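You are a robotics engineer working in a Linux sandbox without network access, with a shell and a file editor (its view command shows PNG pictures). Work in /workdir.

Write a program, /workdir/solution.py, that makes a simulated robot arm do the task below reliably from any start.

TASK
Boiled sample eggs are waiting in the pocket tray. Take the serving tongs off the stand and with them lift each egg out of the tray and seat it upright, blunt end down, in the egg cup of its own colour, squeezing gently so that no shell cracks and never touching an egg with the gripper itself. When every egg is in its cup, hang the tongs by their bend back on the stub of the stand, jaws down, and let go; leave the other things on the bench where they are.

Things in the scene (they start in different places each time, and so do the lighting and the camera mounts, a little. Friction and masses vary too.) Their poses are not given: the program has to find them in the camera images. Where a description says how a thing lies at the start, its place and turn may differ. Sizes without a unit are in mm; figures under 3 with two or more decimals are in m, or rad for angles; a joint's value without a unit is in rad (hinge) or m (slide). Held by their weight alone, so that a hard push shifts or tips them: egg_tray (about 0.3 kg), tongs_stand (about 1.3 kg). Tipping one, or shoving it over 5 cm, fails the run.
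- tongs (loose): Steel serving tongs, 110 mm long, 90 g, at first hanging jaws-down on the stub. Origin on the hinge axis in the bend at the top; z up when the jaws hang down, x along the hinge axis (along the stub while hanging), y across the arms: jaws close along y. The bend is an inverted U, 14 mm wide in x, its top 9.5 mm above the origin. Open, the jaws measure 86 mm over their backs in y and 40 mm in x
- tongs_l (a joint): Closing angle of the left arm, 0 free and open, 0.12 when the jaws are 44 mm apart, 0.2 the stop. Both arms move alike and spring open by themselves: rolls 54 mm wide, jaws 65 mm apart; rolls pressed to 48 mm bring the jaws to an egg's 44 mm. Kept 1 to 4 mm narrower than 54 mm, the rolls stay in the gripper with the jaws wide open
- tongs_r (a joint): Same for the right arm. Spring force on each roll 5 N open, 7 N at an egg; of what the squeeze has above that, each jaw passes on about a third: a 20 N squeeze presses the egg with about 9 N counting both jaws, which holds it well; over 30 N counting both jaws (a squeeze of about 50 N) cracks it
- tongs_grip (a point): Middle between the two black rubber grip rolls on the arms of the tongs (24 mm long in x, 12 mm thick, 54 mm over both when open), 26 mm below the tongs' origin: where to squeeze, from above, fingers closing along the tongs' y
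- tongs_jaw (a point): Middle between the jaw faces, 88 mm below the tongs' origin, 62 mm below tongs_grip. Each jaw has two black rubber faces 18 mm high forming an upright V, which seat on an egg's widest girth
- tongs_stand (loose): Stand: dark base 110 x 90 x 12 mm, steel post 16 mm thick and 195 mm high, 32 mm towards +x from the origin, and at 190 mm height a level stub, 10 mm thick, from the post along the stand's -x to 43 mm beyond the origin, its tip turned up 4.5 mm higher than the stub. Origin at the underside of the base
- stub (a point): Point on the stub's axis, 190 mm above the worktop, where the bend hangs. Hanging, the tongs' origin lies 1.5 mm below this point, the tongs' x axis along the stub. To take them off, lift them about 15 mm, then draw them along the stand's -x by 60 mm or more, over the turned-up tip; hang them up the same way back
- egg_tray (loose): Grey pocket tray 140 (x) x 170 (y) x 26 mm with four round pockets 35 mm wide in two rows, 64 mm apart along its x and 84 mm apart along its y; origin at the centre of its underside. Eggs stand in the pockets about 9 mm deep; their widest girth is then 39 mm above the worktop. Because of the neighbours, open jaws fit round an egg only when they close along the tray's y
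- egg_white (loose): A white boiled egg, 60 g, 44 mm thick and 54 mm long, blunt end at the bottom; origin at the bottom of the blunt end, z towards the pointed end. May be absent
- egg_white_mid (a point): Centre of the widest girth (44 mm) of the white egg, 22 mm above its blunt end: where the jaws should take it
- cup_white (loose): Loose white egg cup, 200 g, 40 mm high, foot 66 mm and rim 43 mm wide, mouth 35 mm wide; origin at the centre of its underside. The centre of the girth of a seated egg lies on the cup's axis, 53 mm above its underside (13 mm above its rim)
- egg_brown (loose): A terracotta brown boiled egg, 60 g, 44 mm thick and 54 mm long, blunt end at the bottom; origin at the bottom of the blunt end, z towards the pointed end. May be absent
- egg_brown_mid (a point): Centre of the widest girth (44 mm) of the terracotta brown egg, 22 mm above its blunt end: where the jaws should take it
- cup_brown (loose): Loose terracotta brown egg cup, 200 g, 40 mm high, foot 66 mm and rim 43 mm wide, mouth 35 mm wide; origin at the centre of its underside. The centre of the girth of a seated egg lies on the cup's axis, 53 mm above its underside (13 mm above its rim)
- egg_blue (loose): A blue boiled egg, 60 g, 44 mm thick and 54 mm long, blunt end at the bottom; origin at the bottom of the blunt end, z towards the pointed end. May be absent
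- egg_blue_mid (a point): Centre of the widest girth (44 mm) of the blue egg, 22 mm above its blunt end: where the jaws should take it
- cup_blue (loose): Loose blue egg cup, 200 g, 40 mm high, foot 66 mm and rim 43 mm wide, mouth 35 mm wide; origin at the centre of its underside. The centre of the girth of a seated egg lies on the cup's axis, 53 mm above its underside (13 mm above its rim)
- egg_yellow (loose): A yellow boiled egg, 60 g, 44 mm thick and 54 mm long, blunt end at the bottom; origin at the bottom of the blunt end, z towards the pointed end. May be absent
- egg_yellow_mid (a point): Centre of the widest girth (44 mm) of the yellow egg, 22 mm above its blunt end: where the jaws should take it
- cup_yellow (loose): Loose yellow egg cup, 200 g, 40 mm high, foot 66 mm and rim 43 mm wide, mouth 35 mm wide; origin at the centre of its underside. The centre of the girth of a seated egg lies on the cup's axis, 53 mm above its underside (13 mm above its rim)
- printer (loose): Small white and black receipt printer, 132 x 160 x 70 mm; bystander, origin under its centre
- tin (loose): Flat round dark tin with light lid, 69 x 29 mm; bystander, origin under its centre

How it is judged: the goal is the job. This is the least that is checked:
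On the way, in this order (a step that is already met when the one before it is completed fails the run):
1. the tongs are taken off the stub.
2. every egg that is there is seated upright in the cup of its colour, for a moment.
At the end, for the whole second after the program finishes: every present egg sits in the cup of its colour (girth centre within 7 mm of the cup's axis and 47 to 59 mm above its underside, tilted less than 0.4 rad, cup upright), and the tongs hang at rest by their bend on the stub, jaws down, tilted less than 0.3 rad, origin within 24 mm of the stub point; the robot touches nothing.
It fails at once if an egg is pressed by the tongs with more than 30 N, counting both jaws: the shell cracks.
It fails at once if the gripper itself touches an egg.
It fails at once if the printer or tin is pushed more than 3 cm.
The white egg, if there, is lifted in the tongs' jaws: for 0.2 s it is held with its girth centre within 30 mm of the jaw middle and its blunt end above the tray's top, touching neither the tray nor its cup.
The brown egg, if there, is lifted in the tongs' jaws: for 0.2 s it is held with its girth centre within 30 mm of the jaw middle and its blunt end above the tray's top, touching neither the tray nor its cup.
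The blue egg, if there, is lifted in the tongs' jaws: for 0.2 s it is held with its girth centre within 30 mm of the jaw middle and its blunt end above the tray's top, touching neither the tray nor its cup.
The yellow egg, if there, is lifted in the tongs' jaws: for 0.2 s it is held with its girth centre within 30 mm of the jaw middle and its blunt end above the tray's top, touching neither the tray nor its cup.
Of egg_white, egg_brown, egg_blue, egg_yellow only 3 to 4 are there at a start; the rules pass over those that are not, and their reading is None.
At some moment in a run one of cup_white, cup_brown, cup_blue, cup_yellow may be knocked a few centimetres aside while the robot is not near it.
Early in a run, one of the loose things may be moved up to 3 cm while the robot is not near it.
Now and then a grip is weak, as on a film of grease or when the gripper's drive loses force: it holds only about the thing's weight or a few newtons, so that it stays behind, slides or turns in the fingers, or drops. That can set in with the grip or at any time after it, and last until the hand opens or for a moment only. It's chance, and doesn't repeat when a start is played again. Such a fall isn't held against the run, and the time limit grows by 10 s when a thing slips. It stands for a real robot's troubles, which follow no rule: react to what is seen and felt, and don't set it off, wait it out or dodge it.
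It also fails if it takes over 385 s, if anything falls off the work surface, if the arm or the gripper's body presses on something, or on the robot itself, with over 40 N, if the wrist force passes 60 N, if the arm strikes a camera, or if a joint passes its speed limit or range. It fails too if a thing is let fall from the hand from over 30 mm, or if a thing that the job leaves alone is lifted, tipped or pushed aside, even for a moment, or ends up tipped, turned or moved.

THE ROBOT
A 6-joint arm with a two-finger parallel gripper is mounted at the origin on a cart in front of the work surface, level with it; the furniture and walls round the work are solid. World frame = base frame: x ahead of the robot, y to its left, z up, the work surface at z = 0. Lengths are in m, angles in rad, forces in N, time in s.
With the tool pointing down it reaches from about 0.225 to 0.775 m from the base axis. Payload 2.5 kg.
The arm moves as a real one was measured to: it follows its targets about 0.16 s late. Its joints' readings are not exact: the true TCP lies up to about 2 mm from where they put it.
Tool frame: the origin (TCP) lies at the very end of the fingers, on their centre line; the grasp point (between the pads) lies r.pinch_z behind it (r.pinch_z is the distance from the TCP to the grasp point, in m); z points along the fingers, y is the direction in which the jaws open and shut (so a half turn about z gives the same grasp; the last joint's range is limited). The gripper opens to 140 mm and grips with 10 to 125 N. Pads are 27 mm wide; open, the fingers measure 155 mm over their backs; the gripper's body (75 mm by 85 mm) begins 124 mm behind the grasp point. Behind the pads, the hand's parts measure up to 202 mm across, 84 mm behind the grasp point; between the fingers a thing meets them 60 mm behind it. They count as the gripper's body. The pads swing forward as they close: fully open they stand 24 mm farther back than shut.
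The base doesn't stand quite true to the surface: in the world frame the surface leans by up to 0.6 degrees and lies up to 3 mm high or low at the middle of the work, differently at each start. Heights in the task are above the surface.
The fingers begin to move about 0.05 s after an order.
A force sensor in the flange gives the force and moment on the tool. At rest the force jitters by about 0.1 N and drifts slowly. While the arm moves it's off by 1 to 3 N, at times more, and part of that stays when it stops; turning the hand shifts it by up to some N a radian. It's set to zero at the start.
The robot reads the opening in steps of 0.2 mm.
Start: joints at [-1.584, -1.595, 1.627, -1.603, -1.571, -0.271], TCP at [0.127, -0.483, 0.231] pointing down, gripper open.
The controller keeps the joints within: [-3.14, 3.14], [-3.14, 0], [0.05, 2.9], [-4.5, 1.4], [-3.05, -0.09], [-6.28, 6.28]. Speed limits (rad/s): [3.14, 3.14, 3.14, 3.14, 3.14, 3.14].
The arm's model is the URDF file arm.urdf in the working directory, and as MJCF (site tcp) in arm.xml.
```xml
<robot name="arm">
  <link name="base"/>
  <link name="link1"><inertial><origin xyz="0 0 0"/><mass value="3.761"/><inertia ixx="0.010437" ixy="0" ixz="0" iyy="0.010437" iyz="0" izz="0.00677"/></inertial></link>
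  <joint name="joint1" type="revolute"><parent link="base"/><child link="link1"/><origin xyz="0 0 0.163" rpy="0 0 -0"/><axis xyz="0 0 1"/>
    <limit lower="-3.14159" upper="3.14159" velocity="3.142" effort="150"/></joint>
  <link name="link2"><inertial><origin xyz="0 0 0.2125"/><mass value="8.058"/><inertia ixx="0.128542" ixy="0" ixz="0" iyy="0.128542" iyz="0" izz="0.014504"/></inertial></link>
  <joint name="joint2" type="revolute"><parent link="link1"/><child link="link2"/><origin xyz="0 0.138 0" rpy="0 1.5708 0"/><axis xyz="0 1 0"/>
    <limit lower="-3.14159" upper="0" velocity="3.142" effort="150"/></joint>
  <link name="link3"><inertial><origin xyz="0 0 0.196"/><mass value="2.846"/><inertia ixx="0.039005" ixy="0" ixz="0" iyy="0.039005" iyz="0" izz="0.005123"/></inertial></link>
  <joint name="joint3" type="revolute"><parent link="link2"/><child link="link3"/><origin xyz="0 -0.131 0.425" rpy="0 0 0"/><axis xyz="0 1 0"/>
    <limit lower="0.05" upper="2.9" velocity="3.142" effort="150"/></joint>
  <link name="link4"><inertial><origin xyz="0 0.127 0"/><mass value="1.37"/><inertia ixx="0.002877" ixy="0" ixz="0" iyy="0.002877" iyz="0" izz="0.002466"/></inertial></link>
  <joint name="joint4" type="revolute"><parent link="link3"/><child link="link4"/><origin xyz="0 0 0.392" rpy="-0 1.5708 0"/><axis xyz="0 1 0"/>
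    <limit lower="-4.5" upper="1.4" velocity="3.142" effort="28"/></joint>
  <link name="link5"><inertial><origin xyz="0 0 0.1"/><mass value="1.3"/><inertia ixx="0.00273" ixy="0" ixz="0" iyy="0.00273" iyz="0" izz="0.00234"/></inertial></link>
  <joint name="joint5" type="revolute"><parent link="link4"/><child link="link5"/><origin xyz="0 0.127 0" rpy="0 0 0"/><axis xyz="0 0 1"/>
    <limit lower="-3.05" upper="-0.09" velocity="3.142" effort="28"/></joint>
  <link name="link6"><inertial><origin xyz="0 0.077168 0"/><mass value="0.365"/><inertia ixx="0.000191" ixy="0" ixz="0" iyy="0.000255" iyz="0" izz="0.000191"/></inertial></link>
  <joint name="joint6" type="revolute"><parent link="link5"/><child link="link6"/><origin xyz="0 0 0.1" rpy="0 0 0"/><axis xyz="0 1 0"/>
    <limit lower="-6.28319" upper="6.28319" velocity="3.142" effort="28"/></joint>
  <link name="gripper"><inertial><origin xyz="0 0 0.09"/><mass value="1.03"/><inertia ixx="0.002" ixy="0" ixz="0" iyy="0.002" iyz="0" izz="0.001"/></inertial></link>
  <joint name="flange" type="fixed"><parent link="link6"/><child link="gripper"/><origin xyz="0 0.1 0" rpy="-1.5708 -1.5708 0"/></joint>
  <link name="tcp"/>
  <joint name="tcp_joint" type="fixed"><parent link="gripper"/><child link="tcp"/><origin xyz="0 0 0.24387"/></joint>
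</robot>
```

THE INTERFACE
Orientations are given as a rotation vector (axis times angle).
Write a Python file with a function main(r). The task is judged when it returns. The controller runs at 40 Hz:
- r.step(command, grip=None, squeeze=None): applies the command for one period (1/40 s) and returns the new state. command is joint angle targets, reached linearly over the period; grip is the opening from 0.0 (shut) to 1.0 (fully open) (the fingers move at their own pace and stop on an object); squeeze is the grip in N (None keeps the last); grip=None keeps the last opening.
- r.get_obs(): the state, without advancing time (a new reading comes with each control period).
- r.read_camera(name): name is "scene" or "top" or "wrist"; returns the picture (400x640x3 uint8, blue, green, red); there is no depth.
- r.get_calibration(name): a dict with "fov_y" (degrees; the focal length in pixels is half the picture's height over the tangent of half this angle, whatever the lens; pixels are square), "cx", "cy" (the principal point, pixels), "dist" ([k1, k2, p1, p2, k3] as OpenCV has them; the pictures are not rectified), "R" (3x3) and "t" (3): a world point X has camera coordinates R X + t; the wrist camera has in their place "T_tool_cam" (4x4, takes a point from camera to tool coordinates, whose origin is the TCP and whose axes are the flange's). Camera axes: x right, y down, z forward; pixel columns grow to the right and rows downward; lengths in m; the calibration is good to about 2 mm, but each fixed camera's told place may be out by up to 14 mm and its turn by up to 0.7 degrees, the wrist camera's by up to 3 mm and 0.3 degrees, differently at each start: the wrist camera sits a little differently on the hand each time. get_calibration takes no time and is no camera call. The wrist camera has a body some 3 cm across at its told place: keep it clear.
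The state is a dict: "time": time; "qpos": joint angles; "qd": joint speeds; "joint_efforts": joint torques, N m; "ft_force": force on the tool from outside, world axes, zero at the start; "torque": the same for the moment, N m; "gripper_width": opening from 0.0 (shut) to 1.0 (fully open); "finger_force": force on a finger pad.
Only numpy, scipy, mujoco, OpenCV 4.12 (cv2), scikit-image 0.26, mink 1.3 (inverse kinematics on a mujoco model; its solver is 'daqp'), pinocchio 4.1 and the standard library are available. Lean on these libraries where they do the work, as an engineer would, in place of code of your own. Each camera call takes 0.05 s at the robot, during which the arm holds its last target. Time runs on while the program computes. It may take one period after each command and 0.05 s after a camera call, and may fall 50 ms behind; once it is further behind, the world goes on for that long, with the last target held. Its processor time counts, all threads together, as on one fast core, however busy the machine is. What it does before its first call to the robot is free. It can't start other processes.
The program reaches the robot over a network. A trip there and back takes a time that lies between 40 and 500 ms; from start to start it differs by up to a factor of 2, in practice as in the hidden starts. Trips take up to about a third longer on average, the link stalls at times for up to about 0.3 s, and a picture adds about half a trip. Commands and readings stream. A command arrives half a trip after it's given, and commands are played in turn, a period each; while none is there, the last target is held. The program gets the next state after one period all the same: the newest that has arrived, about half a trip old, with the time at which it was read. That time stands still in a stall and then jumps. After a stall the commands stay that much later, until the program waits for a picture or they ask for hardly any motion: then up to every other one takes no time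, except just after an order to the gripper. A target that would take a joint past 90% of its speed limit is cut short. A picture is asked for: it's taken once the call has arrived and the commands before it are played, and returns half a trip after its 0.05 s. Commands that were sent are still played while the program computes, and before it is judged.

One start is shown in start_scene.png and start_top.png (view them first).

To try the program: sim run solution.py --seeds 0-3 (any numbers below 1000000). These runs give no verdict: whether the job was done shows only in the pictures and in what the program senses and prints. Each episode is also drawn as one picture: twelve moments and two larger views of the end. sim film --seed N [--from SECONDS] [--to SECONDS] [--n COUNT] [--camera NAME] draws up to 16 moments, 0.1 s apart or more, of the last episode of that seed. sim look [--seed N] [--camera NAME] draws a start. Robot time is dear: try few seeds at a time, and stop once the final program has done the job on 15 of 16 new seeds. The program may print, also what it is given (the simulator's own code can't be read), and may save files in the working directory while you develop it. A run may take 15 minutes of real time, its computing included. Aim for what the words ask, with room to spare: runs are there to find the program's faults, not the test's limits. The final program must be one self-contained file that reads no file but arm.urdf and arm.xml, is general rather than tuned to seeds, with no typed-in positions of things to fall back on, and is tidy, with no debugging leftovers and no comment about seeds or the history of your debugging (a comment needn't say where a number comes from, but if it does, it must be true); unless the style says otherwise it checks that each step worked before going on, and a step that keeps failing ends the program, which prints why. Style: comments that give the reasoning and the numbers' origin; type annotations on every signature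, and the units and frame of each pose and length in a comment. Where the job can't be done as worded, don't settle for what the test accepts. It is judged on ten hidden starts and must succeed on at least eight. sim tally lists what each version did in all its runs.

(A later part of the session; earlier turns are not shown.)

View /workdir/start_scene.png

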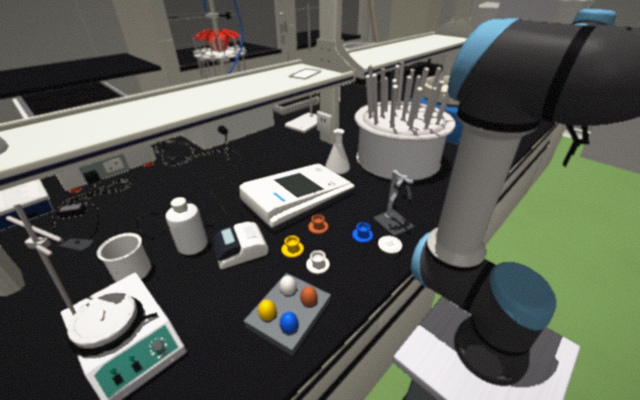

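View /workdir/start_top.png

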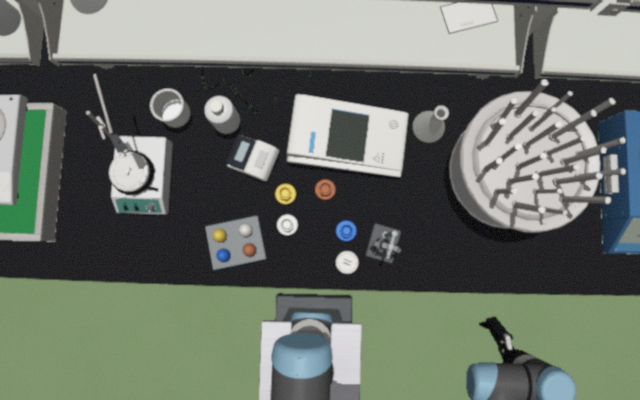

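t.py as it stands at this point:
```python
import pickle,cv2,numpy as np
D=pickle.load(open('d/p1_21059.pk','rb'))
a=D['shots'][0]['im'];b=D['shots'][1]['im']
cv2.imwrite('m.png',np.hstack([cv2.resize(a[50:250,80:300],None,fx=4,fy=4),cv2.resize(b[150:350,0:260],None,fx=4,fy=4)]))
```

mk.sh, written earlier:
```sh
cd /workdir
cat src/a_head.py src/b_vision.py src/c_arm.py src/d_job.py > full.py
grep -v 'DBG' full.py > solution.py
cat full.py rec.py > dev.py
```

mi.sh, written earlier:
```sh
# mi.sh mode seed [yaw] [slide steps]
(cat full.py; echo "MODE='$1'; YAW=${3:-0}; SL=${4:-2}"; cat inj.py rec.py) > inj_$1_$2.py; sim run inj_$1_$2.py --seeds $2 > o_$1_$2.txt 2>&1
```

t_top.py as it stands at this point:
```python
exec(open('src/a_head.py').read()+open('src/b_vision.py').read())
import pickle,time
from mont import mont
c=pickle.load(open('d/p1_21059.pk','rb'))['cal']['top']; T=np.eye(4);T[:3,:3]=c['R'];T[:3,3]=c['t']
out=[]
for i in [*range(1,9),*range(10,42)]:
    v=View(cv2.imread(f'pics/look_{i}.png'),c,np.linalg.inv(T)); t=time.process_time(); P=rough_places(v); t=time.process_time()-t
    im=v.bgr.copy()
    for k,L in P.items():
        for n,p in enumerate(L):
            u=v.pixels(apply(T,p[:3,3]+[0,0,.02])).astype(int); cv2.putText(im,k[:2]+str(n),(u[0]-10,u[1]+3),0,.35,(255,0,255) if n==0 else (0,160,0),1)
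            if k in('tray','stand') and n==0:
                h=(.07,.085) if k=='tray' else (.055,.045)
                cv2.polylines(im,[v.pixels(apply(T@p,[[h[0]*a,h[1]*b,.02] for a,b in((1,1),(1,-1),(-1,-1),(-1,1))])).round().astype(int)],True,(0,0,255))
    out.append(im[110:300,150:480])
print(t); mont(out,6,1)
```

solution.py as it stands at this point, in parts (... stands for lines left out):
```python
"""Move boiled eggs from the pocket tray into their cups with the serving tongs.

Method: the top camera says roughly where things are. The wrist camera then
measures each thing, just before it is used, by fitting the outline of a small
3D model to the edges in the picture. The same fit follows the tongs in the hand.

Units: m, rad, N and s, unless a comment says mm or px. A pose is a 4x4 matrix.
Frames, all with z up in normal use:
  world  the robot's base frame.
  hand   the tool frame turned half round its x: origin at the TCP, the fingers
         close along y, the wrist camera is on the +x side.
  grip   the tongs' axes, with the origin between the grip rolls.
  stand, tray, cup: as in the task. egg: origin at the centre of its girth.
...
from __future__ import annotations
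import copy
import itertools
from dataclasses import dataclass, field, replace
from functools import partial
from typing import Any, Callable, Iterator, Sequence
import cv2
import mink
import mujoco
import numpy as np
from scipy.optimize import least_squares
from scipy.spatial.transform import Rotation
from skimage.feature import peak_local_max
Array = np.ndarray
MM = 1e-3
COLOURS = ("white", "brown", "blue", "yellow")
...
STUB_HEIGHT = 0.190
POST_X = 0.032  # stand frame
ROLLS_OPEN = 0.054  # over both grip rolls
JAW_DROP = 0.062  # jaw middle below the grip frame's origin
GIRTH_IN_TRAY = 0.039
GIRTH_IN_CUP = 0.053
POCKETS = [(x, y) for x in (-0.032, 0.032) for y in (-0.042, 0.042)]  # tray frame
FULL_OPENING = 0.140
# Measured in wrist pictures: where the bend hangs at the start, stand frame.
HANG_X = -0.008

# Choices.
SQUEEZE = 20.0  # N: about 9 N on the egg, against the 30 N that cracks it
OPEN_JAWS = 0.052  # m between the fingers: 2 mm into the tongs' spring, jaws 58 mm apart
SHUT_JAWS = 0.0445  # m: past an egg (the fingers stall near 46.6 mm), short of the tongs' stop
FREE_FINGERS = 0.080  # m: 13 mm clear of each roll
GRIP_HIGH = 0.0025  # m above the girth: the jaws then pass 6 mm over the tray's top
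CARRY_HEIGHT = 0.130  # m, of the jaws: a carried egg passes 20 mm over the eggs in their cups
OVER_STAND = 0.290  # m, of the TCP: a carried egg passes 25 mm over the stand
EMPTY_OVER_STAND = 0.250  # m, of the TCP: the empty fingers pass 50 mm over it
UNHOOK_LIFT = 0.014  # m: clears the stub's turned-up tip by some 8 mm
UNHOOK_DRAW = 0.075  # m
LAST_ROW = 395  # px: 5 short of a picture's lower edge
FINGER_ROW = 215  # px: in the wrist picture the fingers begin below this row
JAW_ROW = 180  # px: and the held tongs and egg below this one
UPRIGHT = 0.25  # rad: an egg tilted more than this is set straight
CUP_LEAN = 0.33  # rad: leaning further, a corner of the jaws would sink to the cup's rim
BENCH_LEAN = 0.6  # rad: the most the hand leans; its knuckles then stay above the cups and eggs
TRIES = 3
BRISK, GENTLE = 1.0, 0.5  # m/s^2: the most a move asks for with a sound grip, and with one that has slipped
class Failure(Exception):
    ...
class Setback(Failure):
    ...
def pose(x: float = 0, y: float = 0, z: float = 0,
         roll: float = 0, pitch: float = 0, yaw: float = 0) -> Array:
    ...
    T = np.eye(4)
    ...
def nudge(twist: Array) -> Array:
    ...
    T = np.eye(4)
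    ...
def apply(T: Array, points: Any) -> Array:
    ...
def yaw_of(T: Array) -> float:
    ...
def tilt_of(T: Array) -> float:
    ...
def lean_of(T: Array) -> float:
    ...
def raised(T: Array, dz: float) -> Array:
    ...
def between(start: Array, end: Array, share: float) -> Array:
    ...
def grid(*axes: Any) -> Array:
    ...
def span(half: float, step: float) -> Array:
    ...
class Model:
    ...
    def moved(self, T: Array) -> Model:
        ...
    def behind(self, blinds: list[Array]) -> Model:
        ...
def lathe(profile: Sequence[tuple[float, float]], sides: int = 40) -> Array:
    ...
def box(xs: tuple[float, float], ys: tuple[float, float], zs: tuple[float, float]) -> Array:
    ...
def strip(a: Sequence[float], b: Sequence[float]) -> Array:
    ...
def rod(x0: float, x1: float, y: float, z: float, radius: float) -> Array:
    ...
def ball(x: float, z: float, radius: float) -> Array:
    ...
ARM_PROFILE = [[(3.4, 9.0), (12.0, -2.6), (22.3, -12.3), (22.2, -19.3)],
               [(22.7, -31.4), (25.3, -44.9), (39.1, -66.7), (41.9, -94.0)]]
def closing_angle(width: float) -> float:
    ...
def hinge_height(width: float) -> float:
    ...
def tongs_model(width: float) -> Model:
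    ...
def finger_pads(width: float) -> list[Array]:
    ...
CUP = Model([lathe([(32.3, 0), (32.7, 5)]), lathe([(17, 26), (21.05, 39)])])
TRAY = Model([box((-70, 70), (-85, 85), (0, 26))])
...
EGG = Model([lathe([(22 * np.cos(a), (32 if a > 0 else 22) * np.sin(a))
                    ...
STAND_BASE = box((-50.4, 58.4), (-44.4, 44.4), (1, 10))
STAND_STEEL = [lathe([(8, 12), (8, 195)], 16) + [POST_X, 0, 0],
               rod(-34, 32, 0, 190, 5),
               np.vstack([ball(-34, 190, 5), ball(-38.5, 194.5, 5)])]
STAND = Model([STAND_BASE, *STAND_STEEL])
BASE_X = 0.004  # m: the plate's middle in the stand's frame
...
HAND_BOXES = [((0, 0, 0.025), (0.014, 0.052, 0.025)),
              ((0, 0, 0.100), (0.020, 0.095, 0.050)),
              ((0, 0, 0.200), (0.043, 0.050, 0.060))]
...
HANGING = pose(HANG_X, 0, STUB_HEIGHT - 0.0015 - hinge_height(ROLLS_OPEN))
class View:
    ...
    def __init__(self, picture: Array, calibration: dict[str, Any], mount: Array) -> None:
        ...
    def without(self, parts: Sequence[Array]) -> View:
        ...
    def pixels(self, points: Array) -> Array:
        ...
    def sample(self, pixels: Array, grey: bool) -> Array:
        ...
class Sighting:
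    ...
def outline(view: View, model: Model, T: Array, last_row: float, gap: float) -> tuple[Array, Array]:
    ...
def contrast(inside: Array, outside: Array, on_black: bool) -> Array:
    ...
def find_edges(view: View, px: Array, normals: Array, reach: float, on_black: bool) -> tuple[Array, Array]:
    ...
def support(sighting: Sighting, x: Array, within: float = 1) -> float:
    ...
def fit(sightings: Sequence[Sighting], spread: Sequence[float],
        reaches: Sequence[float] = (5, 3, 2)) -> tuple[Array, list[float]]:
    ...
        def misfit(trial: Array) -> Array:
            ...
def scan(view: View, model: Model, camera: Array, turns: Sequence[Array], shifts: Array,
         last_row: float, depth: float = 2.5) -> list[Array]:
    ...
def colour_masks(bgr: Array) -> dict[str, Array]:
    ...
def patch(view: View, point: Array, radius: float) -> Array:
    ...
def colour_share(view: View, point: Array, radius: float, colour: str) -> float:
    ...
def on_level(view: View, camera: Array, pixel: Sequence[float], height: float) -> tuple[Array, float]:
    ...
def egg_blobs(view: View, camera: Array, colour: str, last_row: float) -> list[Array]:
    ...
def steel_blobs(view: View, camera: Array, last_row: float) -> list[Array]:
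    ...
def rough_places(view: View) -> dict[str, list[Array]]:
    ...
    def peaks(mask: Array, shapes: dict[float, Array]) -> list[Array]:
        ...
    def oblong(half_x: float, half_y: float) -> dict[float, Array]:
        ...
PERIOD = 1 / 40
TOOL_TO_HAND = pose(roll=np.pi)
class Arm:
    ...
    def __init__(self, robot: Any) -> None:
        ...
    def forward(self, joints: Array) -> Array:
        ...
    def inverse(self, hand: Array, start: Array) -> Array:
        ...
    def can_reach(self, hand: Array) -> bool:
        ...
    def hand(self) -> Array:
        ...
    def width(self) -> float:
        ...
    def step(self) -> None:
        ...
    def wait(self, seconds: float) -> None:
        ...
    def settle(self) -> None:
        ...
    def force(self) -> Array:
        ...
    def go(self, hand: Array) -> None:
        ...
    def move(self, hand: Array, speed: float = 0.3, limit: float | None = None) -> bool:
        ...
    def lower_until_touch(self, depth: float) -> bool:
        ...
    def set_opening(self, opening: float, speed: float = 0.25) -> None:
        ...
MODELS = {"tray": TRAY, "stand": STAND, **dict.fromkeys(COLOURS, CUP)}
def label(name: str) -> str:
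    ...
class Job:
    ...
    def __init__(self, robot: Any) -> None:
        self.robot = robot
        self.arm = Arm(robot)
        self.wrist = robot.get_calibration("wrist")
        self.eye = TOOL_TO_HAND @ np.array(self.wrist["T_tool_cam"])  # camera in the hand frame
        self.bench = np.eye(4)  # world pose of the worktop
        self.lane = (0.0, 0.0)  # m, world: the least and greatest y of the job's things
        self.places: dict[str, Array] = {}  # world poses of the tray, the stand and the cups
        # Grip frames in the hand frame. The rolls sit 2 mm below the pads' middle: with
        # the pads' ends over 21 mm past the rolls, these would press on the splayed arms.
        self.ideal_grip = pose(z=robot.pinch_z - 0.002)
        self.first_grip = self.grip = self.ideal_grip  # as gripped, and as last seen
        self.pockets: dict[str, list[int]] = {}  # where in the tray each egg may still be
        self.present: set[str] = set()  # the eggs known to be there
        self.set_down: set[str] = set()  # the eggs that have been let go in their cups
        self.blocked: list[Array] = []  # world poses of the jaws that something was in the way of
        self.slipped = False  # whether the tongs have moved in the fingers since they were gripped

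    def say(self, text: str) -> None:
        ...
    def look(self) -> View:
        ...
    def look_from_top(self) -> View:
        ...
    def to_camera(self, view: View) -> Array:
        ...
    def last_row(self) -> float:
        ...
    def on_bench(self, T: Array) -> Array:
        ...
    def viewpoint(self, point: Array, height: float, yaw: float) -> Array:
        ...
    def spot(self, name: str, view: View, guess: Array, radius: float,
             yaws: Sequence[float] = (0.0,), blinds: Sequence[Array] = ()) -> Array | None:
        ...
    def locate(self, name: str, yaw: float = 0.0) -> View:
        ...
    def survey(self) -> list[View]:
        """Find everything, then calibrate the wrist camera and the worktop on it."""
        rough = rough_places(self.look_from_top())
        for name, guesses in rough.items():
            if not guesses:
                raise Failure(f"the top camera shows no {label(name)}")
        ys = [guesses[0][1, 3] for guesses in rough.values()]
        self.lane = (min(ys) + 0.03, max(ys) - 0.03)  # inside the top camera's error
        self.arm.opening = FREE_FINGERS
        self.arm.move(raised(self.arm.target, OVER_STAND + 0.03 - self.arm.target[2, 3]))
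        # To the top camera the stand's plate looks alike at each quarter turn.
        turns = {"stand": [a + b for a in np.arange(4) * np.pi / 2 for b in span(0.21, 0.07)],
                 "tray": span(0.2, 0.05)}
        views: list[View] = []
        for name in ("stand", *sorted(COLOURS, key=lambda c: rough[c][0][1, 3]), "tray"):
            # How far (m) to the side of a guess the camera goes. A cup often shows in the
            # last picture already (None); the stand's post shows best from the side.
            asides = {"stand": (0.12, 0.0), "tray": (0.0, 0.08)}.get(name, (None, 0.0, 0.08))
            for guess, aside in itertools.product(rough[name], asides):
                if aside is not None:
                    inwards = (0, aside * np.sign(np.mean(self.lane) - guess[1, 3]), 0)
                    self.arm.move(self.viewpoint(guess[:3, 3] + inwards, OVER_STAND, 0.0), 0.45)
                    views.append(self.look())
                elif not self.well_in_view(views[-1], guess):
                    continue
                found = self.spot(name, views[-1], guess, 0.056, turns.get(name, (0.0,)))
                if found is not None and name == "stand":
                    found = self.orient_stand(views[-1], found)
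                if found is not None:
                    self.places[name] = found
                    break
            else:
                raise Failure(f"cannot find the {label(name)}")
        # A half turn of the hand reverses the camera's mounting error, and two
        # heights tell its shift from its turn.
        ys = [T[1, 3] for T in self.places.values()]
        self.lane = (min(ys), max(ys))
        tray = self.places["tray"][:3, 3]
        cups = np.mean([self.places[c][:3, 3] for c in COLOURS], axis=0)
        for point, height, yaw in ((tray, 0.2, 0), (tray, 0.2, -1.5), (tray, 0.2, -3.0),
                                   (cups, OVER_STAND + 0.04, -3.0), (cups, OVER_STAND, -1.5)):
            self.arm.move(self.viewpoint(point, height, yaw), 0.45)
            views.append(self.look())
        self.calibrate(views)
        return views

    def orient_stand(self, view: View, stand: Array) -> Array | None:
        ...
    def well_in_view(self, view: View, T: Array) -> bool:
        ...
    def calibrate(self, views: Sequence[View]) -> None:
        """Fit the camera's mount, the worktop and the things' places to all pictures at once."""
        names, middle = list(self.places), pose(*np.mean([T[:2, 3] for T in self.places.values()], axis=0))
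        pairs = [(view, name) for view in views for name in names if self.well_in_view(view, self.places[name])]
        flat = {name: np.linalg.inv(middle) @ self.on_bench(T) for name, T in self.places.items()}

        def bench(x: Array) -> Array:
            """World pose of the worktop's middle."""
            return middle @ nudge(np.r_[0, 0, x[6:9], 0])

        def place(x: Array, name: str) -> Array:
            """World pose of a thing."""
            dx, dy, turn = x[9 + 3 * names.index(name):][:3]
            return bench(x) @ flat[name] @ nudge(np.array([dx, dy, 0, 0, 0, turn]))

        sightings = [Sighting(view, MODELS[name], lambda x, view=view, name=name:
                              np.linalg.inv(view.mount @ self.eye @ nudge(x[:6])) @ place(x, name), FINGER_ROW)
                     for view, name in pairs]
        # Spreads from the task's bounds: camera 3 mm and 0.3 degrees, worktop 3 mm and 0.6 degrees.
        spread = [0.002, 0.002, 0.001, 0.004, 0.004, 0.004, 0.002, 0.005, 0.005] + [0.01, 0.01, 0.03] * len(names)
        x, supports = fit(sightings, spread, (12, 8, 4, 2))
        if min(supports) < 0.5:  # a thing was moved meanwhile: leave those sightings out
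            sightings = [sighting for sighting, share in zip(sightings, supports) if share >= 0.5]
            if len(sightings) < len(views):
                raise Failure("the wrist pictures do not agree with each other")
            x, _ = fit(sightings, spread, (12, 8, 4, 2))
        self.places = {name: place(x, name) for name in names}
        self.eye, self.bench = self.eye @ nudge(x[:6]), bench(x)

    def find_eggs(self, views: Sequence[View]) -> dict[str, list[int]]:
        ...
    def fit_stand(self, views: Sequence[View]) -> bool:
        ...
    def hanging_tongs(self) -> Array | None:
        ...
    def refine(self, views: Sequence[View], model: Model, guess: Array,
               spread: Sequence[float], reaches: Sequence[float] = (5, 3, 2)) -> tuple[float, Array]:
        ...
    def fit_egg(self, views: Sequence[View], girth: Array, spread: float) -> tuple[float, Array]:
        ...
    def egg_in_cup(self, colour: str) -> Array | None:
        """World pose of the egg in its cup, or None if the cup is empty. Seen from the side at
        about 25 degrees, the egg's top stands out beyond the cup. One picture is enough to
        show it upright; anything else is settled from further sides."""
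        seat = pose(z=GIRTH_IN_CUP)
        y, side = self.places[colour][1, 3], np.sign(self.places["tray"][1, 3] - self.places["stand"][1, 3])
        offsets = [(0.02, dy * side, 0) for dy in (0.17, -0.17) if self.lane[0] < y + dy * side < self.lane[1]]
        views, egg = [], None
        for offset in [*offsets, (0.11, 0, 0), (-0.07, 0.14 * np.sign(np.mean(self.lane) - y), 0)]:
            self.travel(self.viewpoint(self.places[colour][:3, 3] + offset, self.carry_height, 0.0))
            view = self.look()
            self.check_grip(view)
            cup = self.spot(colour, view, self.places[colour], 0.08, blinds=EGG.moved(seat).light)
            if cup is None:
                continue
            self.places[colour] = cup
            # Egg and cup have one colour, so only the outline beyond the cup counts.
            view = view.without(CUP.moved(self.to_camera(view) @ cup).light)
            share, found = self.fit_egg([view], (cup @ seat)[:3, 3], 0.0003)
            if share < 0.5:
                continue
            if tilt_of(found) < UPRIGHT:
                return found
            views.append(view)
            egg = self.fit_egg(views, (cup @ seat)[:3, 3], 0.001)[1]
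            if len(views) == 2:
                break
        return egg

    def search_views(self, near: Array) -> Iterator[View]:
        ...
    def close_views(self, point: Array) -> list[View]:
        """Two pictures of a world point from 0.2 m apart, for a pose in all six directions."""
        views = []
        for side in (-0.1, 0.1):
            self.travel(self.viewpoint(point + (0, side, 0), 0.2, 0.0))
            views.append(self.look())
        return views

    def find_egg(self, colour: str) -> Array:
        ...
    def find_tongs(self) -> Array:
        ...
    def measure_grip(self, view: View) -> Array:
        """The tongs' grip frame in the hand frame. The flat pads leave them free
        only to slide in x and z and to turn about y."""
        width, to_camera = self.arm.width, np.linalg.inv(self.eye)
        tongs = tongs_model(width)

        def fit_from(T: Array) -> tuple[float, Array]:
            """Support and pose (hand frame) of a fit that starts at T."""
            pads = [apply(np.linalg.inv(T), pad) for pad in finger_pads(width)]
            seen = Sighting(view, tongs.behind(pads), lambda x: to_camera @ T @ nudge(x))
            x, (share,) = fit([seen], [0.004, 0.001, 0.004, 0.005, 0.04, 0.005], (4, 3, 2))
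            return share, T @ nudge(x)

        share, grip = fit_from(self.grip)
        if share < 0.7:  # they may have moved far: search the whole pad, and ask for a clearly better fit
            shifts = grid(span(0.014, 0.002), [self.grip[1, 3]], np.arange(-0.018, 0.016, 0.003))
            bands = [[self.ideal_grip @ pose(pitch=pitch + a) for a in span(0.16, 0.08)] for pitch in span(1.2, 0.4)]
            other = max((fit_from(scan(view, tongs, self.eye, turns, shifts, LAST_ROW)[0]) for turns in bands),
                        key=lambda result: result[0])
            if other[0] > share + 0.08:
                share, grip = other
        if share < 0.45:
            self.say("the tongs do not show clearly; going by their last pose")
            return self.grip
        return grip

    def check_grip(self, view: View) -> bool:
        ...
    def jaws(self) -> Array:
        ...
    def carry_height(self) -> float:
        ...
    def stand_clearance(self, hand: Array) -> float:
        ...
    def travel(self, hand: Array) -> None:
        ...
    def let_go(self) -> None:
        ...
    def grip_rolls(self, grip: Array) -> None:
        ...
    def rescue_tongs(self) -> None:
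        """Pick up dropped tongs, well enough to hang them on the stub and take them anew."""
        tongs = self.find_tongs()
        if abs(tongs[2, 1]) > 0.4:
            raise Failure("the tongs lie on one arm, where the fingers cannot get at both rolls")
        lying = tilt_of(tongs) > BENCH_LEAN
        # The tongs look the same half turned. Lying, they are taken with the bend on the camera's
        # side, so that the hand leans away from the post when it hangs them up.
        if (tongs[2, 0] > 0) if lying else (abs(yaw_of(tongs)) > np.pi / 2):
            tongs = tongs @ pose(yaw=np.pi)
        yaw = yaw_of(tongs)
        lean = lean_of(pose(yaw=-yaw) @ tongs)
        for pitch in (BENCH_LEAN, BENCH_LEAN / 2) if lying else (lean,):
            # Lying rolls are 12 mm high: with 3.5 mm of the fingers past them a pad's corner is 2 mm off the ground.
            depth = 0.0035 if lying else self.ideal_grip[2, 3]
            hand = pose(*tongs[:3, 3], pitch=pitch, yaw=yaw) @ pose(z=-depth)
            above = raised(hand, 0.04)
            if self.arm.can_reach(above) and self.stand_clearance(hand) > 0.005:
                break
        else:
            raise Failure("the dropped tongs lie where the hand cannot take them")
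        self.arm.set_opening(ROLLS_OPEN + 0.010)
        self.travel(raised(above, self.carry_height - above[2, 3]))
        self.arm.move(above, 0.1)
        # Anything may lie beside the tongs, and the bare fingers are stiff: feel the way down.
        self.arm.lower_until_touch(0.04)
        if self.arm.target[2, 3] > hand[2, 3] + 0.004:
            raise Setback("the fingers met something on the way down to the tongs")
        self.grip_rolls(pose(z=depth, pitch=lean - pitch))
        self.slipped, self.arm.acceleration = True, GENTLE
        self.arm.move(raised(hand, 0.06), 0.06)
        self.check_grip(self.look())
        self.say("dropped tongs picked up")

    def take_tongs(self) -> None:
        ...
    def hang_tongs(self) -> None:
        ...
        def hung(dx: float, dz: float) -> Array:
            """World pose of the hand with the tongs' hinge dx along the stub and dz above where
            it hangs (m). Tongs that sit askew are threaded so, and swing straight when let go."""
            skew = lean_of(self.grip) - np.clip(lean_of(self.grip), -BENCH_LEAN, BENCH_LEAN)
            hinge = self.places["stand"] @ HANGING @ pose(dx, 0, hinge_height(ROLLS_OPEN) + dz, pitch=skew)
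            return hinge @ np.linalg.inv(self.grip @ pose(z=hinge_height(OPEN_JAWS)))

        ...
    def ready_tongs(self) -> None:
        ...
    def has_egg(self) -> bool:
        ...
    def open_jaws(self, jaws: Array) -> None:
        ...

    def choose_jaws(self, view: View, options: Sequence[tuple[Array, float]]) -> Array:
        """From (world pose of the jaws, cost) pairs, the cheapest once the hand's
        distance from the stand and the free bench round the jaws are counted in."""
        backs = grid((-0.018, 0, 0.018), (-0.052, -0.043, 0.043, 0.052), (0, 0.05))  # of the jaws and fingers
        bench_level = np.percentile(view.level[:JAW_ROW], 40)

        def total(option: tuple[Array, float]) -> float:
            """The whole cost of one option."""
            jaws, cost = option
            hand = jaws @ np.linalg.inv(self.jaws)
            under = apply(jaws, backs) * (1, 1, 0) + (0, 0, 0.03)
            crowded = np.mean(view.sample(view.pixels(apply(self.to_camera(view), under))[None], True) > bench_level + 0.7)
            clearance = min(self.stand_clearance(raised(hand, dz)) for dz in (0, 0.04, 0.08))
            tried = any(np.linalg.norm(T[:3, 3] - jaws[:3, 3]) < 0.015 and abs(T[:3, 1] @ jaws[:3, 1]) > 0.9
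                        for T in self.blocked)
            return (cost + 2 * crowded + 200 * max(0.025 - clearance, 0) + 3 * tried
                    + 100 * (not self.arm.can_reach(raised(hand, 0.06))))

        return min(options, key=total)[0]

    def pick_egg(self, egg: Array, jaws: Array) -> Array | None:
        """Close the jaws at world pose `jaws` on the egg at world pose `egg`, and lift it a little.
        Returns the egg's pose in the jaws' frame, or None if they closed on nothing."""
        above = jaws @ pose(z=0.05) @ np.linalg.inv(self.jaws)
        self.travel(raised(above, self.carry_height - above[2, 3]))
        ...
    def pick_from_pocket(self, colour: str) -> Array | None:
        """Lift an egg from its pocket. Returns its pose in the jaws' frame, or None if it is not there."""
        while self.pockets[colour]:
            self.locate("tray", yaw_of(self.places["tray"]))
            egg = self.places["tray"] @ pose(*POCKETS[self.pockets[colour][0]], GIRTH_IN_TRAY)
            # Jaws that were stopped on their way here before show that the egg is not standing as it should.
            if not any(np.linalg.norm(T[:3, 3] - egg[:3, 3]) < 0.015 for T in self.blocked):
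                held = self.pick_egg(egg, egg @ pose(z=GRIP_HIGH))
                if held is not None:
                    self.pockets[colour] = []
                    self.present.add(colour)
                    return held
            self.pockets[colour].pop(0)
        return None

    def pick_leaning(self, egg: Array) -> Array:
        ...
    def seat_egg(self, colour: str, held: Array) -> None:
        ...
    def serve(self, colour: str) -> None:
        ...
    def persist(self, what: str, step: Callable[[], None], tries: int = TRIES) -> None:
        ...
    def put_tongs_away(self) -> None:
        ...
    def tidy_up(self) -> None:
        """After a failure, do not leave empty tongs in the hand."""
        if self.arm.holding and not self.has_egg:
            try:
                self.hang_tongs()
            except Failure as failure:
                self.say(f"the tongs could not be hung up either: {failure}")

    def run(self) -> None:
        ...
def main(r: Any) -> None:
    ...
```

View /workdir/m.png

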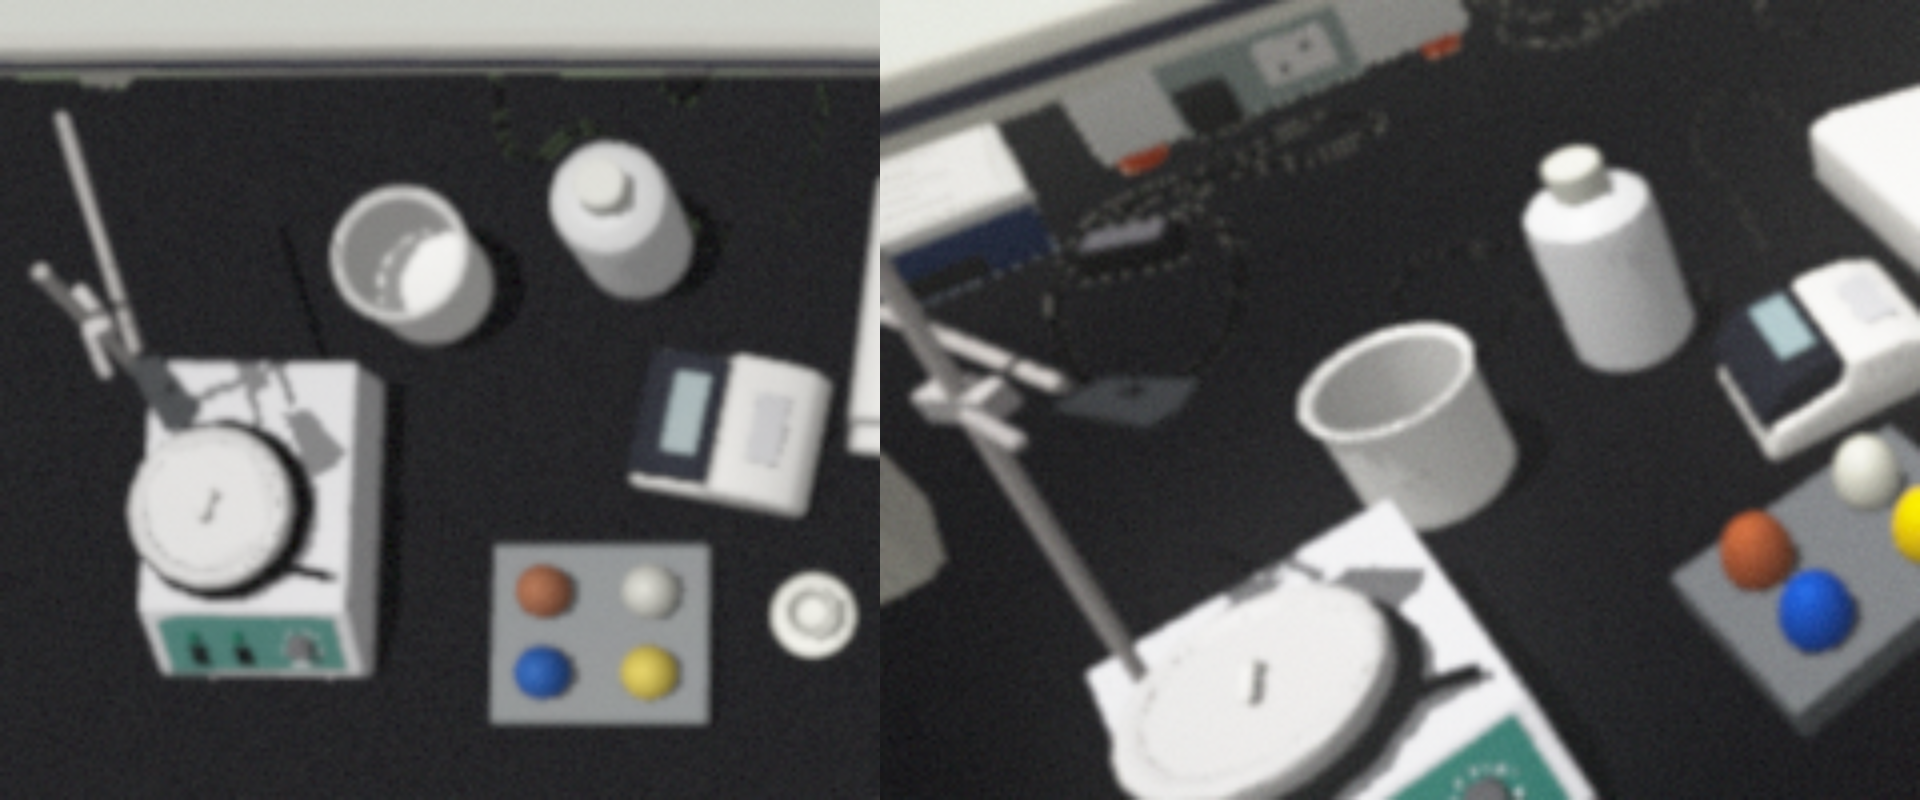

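```bash
cd /workdir; cat > t.py <<'E'
import pickle,cv2,numpy as np
C=pickle.load(open('d/p1_21059.pk','rb'))['cal']
def ray(n,u):
    c=C[n];f=200/np.tan(np.radians(c['fov_y']/2));K=np.array([[f,0,c['cx']],[0,f,c['cy']],[0,0,1]]);d=c['R'].T@np.r_[cv2.undistortPoints(np.array([[u]],float),K,c['dist'])[0,0],1];return -c['R'].T@c['t'],d
for nm,a,b in (('bottle',(603,183),(1570,163)),('plate',(210,507),(1255,683)),('clamp',(170,405),(1130,400))):
    (o,d),(p,e)=ray('top',(80+a[0]/4,50+a[1]/4)),ray('scene',((b[0]-880)/4,150+b[1]/4)); s=np.linalg.lstsq(np.c_[d,-e],p-o,rcond=None)[0]; print(nm,(o+s[0]*d).round(3))
E
python t.py
```

```text
bottle [0.85  0.269 0.167]
plate [0.616 0.575 0.118]
clamp [0.664 0.542 0.272]
```

```bash
cd /workdir; python - <<'E'
def cut(s,a,b,new):
    i=s.index(a); j=s.index(b,i); return s[:i]+new+s[j:]
def rep(s,a,b):
    assert a in s,a
    return s.replace(a,b)
s=open('src/d_job.py').read()
s=rep(s,"((tray, 0.2, 0), (tray, 0.2, -1.5), (tray, 0.2, -3.0),","((tray, LOW_VIEW, 0), (tray, LOW_VIEW, -1.5), (tray, LOW_VIEW, -3.0),")
s=rep(s,"point + (0, side, 0), 0.2, 0.0)","point + (0, side, 0), LOW_VIEW, 0.0)")
s=cut(s,"        y, side = self.places[colour][1, 3], np.sign","        views, egg = [], None",'''        y, middle = self.places[colour][1, 3], np.mean(self.lane)
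        # The freest air is about 80 mm from the lane's middle, away from the stand.
        freest = middle + 0.08 * np.sign(middle - self.places["stand"][1, 3])
        offsets = [(0.02, dy, 0) for dy in sorted((0.17, -0.17), key=lambda dy: abs(y + dy - freest))
                   if self.lane[0] < y + dy < self.lane[1]]
''')
s=rep(s,"0.14 * np.sign(np.mean(self.lane) - y)","0.14 * np.sign(middle - y)")
s=rep(s,'''        if share < 0.45:
            self.say("the tongs do not show clearly; going by their last pose")
            return self.grip
        return grip
''','''        self.blind_looks = self.blind_looks + 1 if share < 0.45 else 0
        if self.blind_looks == TRIES:
            raise Failure("the fingers feel the tongs, but the camera cannot make them out")
        return self.grip if self.blind_looks else grip
''')
s=rep(s,"        self.slipped = False  #","        self.blind_looks = 0  # pictures in a row in which the held tongs could not be made out\n        self.slipped = False  #")
s=rep(s,"if self.arm.holding and not self.has_egg:\n            try","if self.arm.holding and not self.has_egg and not self.blind_looks:\n            try")
s=rep(s,'''        def total(option''','''        def clearance(jaws: Array) -> float:
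            """Least distance (m) from the stand on the way down to this world pose of the jaws."""
            return min(self.stand_clearance(raised(jaws @ np.linalg.inv(self.jaws), dz)) for dz in np.arange(0, 0.2, 0.03))

        def total(option''')
s=rep(s,"            clearance = min(self.stand_clearance(raised(hand, dz)) for dz in (0, 0.04, 0.08))\n","")
s=rep(s,"max(0.025 - clearance, 0)","max(0.025 - clearance(jaws), 0)")
s=rep(s,"        return min(options, key=total)[0]\n",'''        best = min(options, key=total)[0]
        if clearance(best) < -0.005:  # the hand's boxes are generous by about that much
            raise Failure("the stand is in the way of the jaws from every side")
        return best
''')
s=rep(s,'''        self.grip_rolls(pose(z=depth, pitch=lean - pitch))
''','''        self.grip_rolls(pose(z=depth, pitch=lean - pitch))
        if self.arm.state["finger_force"] > SQUEEZE / 2:  # they fell astride something: leave it behind
            self.arm.set_opening(ROLLS_OPEN - 0.0004, 0.01)
            self.arm.wait(0.5)
''')
s=rep(s,'''            if not any(np.linalg.norm(T[:3, 3] - egg[:3, 3]) < 0.015 for T in self.blocked):
''','''            if any(np.linalg.norm(T[:3, 3] - egg[:3, 3]) < 0.015 for T in self.blocked):
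                self.present.add(colour)
            else:
''')
s=rep(s,'''The rolls sit 2 mm below the pads' middle: with
        # the pads' ends over 21 mm past the rolls, these would press on the splayed arms.''','''The rolls sit 2 mm below the grasp point, because
        # pads that reach more than about 21 mm past them press on the splayed arms instead.''')
s=rep(s,"a pad's corner is 2 mm off the ground","a pad's corner just clears the ground")
s=rep(s,"# Spreads from the task's bounds: camera","# Spreads a little inside the task's bounds: camera")
s=rep(s,'''        # A half turn of the hand reverses the camera's mounting error, and two
        # heights tell its shift from its turn.
        ys = [T[1, 3] for T in self.places.values()]
        self.lane = (min(ys), max(ys))
''','''        ys = [T[1, 3] for T in self.places.values()]
        self.lane = (min(ys), max(ys))
        # A half turn of the hand reverses the camera's mounting error, and two
        # heights tell its shift from its turn.
''')
s=rep(s,'''            """World pose of the hand with the tongs' hinge dx along the stub and dz above where
            it hangs (m). Tongs that sit askew are threaded so, and swing straight when let go."""''','''            """World pose of the hand with the tongs' hinge dx along the stub and dz above where it hangs (m).
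            Tongs more askew than the hand can lean are threaded askew, and swing straight when let go."""''')
open('src/d_job.py','w').write(s)
h=open('src/a_head.py').read()
h=rep(h,"passes 25 mm over the stand","passes 20 mm over the stand"); h=rep(h,"by some 8 mm","by some 9 mm"); h=rep(h,"jaws 58 mm apart","jaws about 59 mm apart")
h=rep(h,"UNHOOK_LIFT = ","LOW_VIEW = 0.220  # m, of the TCP: for close pictures, 50 mm over the tallest bottle nearby\nUNHOOK_LIFT = ")
h=rep(h,"UNHOOK_DRAW = 0.075  # m","UNHOOK_DRAW = 0.075  # m: the task asks for 60 mm or more")
h=rep(h,"TRIES = 3\n","TRIES = 3  # of a step, before the program gives up\n")
h=rep(h,"The same fit follows the tongs in the hand.\n","The same fit follows the tongs in the hand.\nIf they slip they are hung up and gripped anew; what is dropped is searched for and picked up.\n")
open('src/a_head.py','w').write(h)
E
sh mk.sh; python -m pyflakes solution.py 2>&1 | head; awk 'length>125' solution.py | wc -l; wc -l solution.py; sed -n '/def refine/,/def let_go/p' solution.py
```

```bash
cd /workdir; sh mi.sh tongs 23 & sim run solution.py --seeds 100-102 > f1.txt; wait; cat f1.txt; grep -v "DBG grip.*0\.[6789]. n=1\|DBG foot 1\|calib\|DBG closed 46\|DBG stand\|DBG hanging\|DBG egg.* 0.0. \|shares" o_tongs_23.txt
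```

```text
0
1434 solution.py
    def refine(self, views: Sequence[View], model: Model, guess: Array,
               spread: Sequence[float], reaches: Sequence[float] = (5, 3, 2)) -> tuple[float, Array]:
        """Support and world pose of a model fitted near a guess. `spread` is for the
        shifts (m) along and the turns (rad) about its own axes."""
        x, supports = fit([Sighting(view, model, lambda x, view=view: self.to_camera(view) @ guess @ nudge(x),
                                    self.last_row) for view in views], spread, reaches)
        return float(np.mean(supports)), guess @ nudge(x)

    def fit_egg(self, views: Sequence[View], girth: Array, spread: float) -> tuple[float, Array]:
        """Support and world pose of an egg whose girth is within about `spread` (m) of a world point."""
        best = (-1.0, pose(*girth))
        for pitch, yaw in [(0, 0), *grid((0.7, 1.5), np.arange(6) * np.pi / 3)]:
            share, egg = self.refine(views, EGG, pose(*girth, pitch=pitch, yaw=yaw), [spread] * 3 + [0.3, 0.3, 0.01],
                                     (5, 3, 2) if spread < 0.002 else (10, 5, 3, 2))
            # An outline fits its mirror image as well, but an egg does not stand on its point.
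            if share > best[0] + 0.03 and tilt_of(egg) < 1.9:
                best = (share, egg)
            if best[0] > 0.9:
                break
        return best

    def egg_in_cup(self, colour: str) -> Array | None:
        """World pose of the egg in its cup, or None if the cup is empty. Seen from the side at
        about 25 degrees, the egg's top stands out beyond the cup. One picture is enough to
        show it upright; anything else is settled from further sides."""
        seat = pose(z=GIRTH_IN_CUP)
        y, middle = self.places[colour][1, 3], np.mean(self.lane)
        # The freest air is about 80 mm from the lane's middle, away from the stand.
        freest = middle + 0.08 * np.sign(middle - self.places["stand"][1, 3])
        offsets = [(0.02, dy, 0) for dy in sorted((0.17, -0.17), key=lambda dy: abs(y + dy - freest))
                   if self.lane[0] < y + dy < self.lane[1]]
        views, egg = [], None
        for offset in [*offsets, (0.11, 0, 0), (-0.07, 0.14 * np.sign(middle - y), 0)]:
            self.travel(self.viewpoint(self.places[colour][:3, 3] + offset, self.carry_height, 0.0))
            view = self.look()
            self.check_grip(view)
            cup = self.spot(colour, view, self.places[colour], 0.08, blinds=EGG.moved(seat).light)
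            if cup is None:
                continue
            self.places[colour] = cup
            # Egg and cup have one colour, so only the outline beyond the cup counts.
            view = view.without(CUP.moved(self.to_camera(view) @ cup).light)
            share, found = self.fit_egg([view], (cup @ seat)[:3, 3], 0.0003)
            if share < 0.5:
                continue
            if tilt_of(found) < UPRIGHT:
                return found
            views.append(view)
            egg = self.fit_egg(views, (cup @ seat)[:3, 3], 0.001)[1]
            if len(views) == 2:
                break
        return egg

    def search_views(self, near: Array) -> Iterator[View]:
        """Pictures from high up: over a world point first, then over the rest of the job's things."""
        xs = [T[0, 3] for T in self.places.values()]
        points = grid((min(xs) - 0.02, max(xs)), np.linspace(*self.lane, 7)[1::2])
        for point in (near[:2], *sorted(points, key=lambda p: np.linalg.norm(p - near[:2]))):
            self.travel(self.viewpoint(point, OVER_STAND, 0.0))
            yield self.look()

    def close_views(self, point: Array) -> list[View]:
        """Two pictures of a world point from 0.2 m apart, for a pose in all six directions."""
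        views = []
        for side in (-0.1, 0.1):
            self.travel(self.viewpoint(point + (0, side, 0), LOW_VIEW, 0.0))
            views.append(self.look())
        return views

    def find_egg(self, colour: str) -> Array:
        """World pose of a dropped egg."""
        for view in self.search_views(self.arm.eased_at):
            points = egg_blobs(view, view.mount @ self.eye, colour, self.last_row)
            if colour == "white":  # it makes no patch of its own on the grey tray
                points += [apply(self.places["tray"], (x, y, GIRTH_IN_TRAY)) for x, y in POCKETS]
            for point in points:
                if (np.linalg.norm(point[:2] - self.places[colour][:2, 3]) < 0.02
                        or colour_share(view, apply(self.to_camera(view), point), 0.012, colour) < 0.8
                        or self.fit_egg([view], point, 0.004)[0] < 0.4):
                    continue
                share, egg = self.fit_egg(self.close_views(point), point, 0.015)
                if share > 0.45 and 0.015 < egg[2, 3] < 0.065:
                    return egg
        raise Failure(f"the {colour} egg is nowhere to be seen")

    def find_tongs(self) -> Array:
        """World pose of the grip frame of dropped tongs, standing or lying on the bench or the tray."""
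        tongs = tongs_model(ROLLS_OPEN)
        # Standing, the rolls are 71 mm above the jaws' lower edge. Lying, they touch
        # the ground, and the wider jaws raise their end by 0.14 rad.
        rests = [(0.071, 0.0, np.pi), (0.012, np.pi / 2 + 0.14, 2 * np.pi)]
        spread = [0.006] * 3 + [0.1] * 3
        shifts = grid(span(0.06, 0.003), span(0.06, 0.003), [0])
        for view in self.search_views(self.arm.eased_at):
            camera, guesses = view.mount @ self.eye, []
            blobs = sorted(steel_blobs(view, camera, self.last_row), key=lambda p: np.linalg.norm(p - self.arm.eased_at))
            centres = [self.on_bench(pose(*point)) for point in blobs[:4]]
            if self.well_in_view(view, self.on_bench(pose(*self.arm.eased_at))):
                centres.append(self.on_bench(pose(*self.arm.eased_at)))
            if self.well_in_view(view, self.places["tray"]):  # steel makes no blob on its grey top
                centres += [self.places["tray"] @ pose(y=y, z=0.026) for y in (-0.04, 0.04)]
            for centre, (height, pitch, full_turn) in itertools.product(centres, rests):
                turns = [centre @ pose(z=height, pitch=pitch, yaw=yaw) for yaw in np.arange(0, full_turn, 0.13)]
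                guesses += [self.refine([view], tongs, T, spread)
                            for T in scan(view, tongs, camera, turns, shifts, self.last_row, 1.5)[:2]]
            guesses = sorted((guess for guess in guesses if guess[0] > 0.5), key=lambda guess: -guess[0])
            if not guesses:
                continue
            views = [view, *self.close_views(guesses[0][1][:3, 3])]
            _, found = max((self.refine(views, tongs, T, spread, (8, 5, 3, 2)) for _, T in guesses[:4]),
                           key=lambda result: result[0])
            share, found = self.refine(views, tongs, found, spread)
            if share > 0.55:
                return found
        raise Failure("the tongs are neither on the stub nor to be seen on the bench")

    def measure_grip(self, view: View) -> Array:
        """The tongs' grip frame in the hand frame. The flat pads leave them free
        only to slide in x and z and to turn about y."""
        width, to_camera = self.arm.width, np.linalg.inv(self.eye)
        tongs = tongs_model(width)

        def fit_from(T: Array) -> tuple[float, Array]:
            """Support and pose (hand frame) of a fit that starts at T."""
            pads = [apply(np.linalg.inv(T), pad) for pad in finger_pads(width)]
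            seen = Sighting(view, tongs.behind(pads), lambda x: to_camera @ T @ nudge(x))
            x, (share,) = fit([seen], [0.004, 0.001, 0.004, 0.005, 0.04, 0.005], (4, 3, 2))
            return share, T @ nudge(x)

        share, grip = fit_from(self.grip)
        if share < 0.7:  # they may have moved far: search the whole pad, and ask for a clearly better fit
            shifts = grid(span(0.014, 0.002), [self.grip[1, 3]], np.arange(-0.018, 0.016, 0.003))
            bands = [[self.ideal_grip @ pose(pitch=pitch + a) for a in span(0.16, 0.08)] for pitch in span(1.2, 0.4)]
            other = max((fit_from(scan(view, tongs, self.eye, turns, shifts, LAST_ROW)[0]) for turns in bands),
                        key=lambda result: result[0])
            if other[0] > share + 0.08:
                share, grip = other
        self.blind_looks = self.blind_looks + 1 if share < 0.45 else 0
        if self.blind_looks == TRIES:
            raise Failure("the fingers feel the tongs, but the camera cannot make them out")
        return self.grip if self.blind_looks else grip

    def check_grip(self, view: View) -> bool:
        """Follow the tongs in the hand. True if they have moved since the last look."""
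        if not self.arm.holding:
            return False
        ends = np.array([(0, 0, 0.026), (0, 0, -JAW_DROP)])  # hinge and jaws, grip frame
        before, self.grip = self.grip, self.measure_grip(view)
        # The measurement repeats to about 1 mm, whether the jaws are open or shut.
        recent, total = (np.linalg.norm(apply(self.grip, ends) - apply(T, ends), axis=1).max()
                         for T in (before, self.first_grip))
        if total > 0.003 and not self.slipped:
            self.say(f"the tongs have slipped by {total / MM:.0f} mm")
            self.slipped, self.arm.acceleration = True, GENTLE
        return recent > 0.003

    # ---- moving about

    @property
    def jaws(self) -> Array:
        """The jaws' middle, with the tongs' axes, in the hand frame."""
        return self.grip @ pose(z=-JAW_DROP)

    @property
    def carry_height(self) -> float:
        """Height (m) of the TCP at which the jaws are at CARRY_HEIGHT."""
        return CARRY_HEIGHT - self.jaws[2, 3]

    def stand_clearance(self, hand: Array) -> float:
        """Distance (m) from the post and the stub to the hand, with what it holds, at a world pose."""
        steel = np.r_[grid(span(0.04, 0.01), [0], [STUB_HEIGHT]), grid([POST_X], [0], np.arange(0, 0.2, 0.02))]
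        steel = apply(np.linalg.inv(hand) @ self.places["stand"], steel)
        boxes = HAND_BOXES + [(self.jaws[:3, 3], (0.024, 0.043, 0.045))] * self.arm.holding
        return min(np.linalg.norm(np.maximum(np.abs(steel - centre) - half, 0), axis=1).min()
                   for centre, half in boxes) - 0.008  # the post's radius

    def travel(self, hand: Array) -> None:
        """Go to a world pose above the things on the bench: low, so that what is
        dropped does not fall far, but over the top if the stand is near the way."""
        start = self.arm.target
        for floor in (self.carry_height, OVER_STAND if self.arm.holding else EMPTY_OVER_STAND):
            first, last = (raised(T, max(floor - T[2, 3], 0)) for T in (start, hand))
            if min(self.stand_clearance(between(first, last, u)) for u in np.linspace(0, 1, 30)) > 0.02:
                break
        if first[2, 3] > start[2, 3] + 0.002:
            self.arm.move(first)
        self.arm.move(last)
        # Where the stand is in the way even of the last descent, the hand stays above it.
        if last[2, 3] > hand[2, 3] and min(self.stand_clearance(between(last, hand, u))
                                           for u in np.linspace(0, 1, 8)) > 0.01:
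            self.arm.move(hand)

    # ---- the tongs

    def let_go(self) -> None:
```

```text
seed 100: ran (144.29 s, 2.0 s of it while the program computed)
  peaks (forces smoothed over 0.04 s; joint_speed as a share of its limit): {'wrist_N': 5.43, 'joint_speed': 0.66}
  printed:
      42.5 s  tongs taken
      71.3 s  the brown egg sits in its cup, tilted 0.06 rad
      95.4 s  the blue egg sits in its cup, tilted 0.10 rad
     121.2 s  the white egg sits in its cup, tilted 0.01 rad
     123.6 s  the brown egg sits in its cup, tilted 0.05 rad
     126.0 s  the blue egg sits in its cup, tilted 0.09 rad
     139.0 s  tongs let go on the stub
     142.7 s  done: the eggs are in their cups and the tongs hang on the stub
seed 101: ran (178.39 s, 3.69 s of it while the program computed)
  peaks (forces smoothed over 0.04 s; joint_speed as a share of its limit): {'wrist_N': 5.82, 'joint_speed': 0.69}
  printed:
      50.3 s  tongs taken
      82.7 s  the brown egg sits in its cup, tilted 0.13 rad
     109.9 s  the blue egg sits in its cup, tilted 0.06 rad
     139.9 s  the yellow egg sits in its cup, tilted 0.06 rad
     151.3 s  there is no white egg
     154.8 s  the brown egg sits in its cup, tilted 0.12 rad
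     156.8 s  the blue egg sits in its cup, tilted 0.06 rad
     172.1 s  tongs let go on the stub
     176.7 s  done: the eggs are in their cups and the tongs hang on the stub
seed 102: ran (168.76 s, 2.87 s of it while the program computed)
  peaks (forces smoothed over 0.04 s; joint_speed as a share of its limit): {'wrist_N': 5.64, 'joint_speed': 0.72}
  printed:
      42.9 s  tongs taken
      70.8 s  the brown egg sits in its cup, tilted 0.06 rad
      82.8 s  the blue cup has moved 45 mm
      95.9 s  the blue egg sits in its cup, tilted 0.04 rad
     119.3 s  the yellow egg sits in its cup, tilted 0.05 rad
     143.5 s  the white egg sits in its cup, tilted 0.05 rad
     145.4 s  the brown egg sits in its cup, tilted 0.06 rad
     147.4 s  the blue egg sits in its cup, tilted 0.04 rad
     149.3 s  the yellow egg sits in its cup, tilted 0.05 rad
     163.3 s  tongs let go on the stub
     167.2 s  done: the eggs are in their cups and the tongs hang on the stub
seed 100 drawn, picture: /workdir/pics/film_34_100.png
seed 101 drawn, picture: /workdir/pics/film_34_101.png
seed 102 drawn, picture: /workdir/pics/film_34_102.png
3 run
seed 23: ran (188.57 s, 8.16 s of it while the program computed)
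  peaks (forces smoothed over 0.04 s; joint_speed as a share of its limit): {'wrist_N': 12.97, 'joint_speed': 0.75}
  printed:
       4.4 s  DBG orient [0.89 0.19]
     1.   0.99 1.   1.   0.99 1.  ]
      41.3 s  tongs taken
      65.0 s  DBG seat yaw -0.00 touch 1.4
    INJECT tongs 67.6 [0.442 0.159 0.16 ]
      68.4 s  serving the blue egg: the tongs left the fingers
      81.0 s  DBG egg blue tilt 1.41 0.46 [0.     0.0001 0.0001]
      89.4 s  DBG tongs guesses [[0.44, 0.16, 0.04], [0.34, 0.31, 0.04], [0.42, -0.21, 0.04]] [(0.83, [0.441, 0.158, 0.081], 0.01), (0.83, [0.441, 0.158, 0.081], 0.01)]
      99.4 s  DBG tongs [0.441 0.158 0.076] 0.01 0.83
     119.5 s  dropped tongs picked up
     133.3 s  DBG hang touch 4.6
     135.2 s  tongs let go on the stub
     148.3 s  the tongs have slipped by 5 mm
     151.3 s  taking the tongs: the tongs slid in the fingers as they were lifted
     167.1 s  tongs taken
     173.7 s  DBG loose egg [ 0.417 -0.245  0.021] [ 0.87 -0.35  0.35] 0.51
     175.8 s  stopped: the stand is in the way of the jaws from every side
     184.6 s  DBG hang touch 0.1
     186.9 s  tongs let go on the stub
    saved 21059_23999
seed 23 drawn, picture: /workdir/pics/film_33_23.png
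1 run
```

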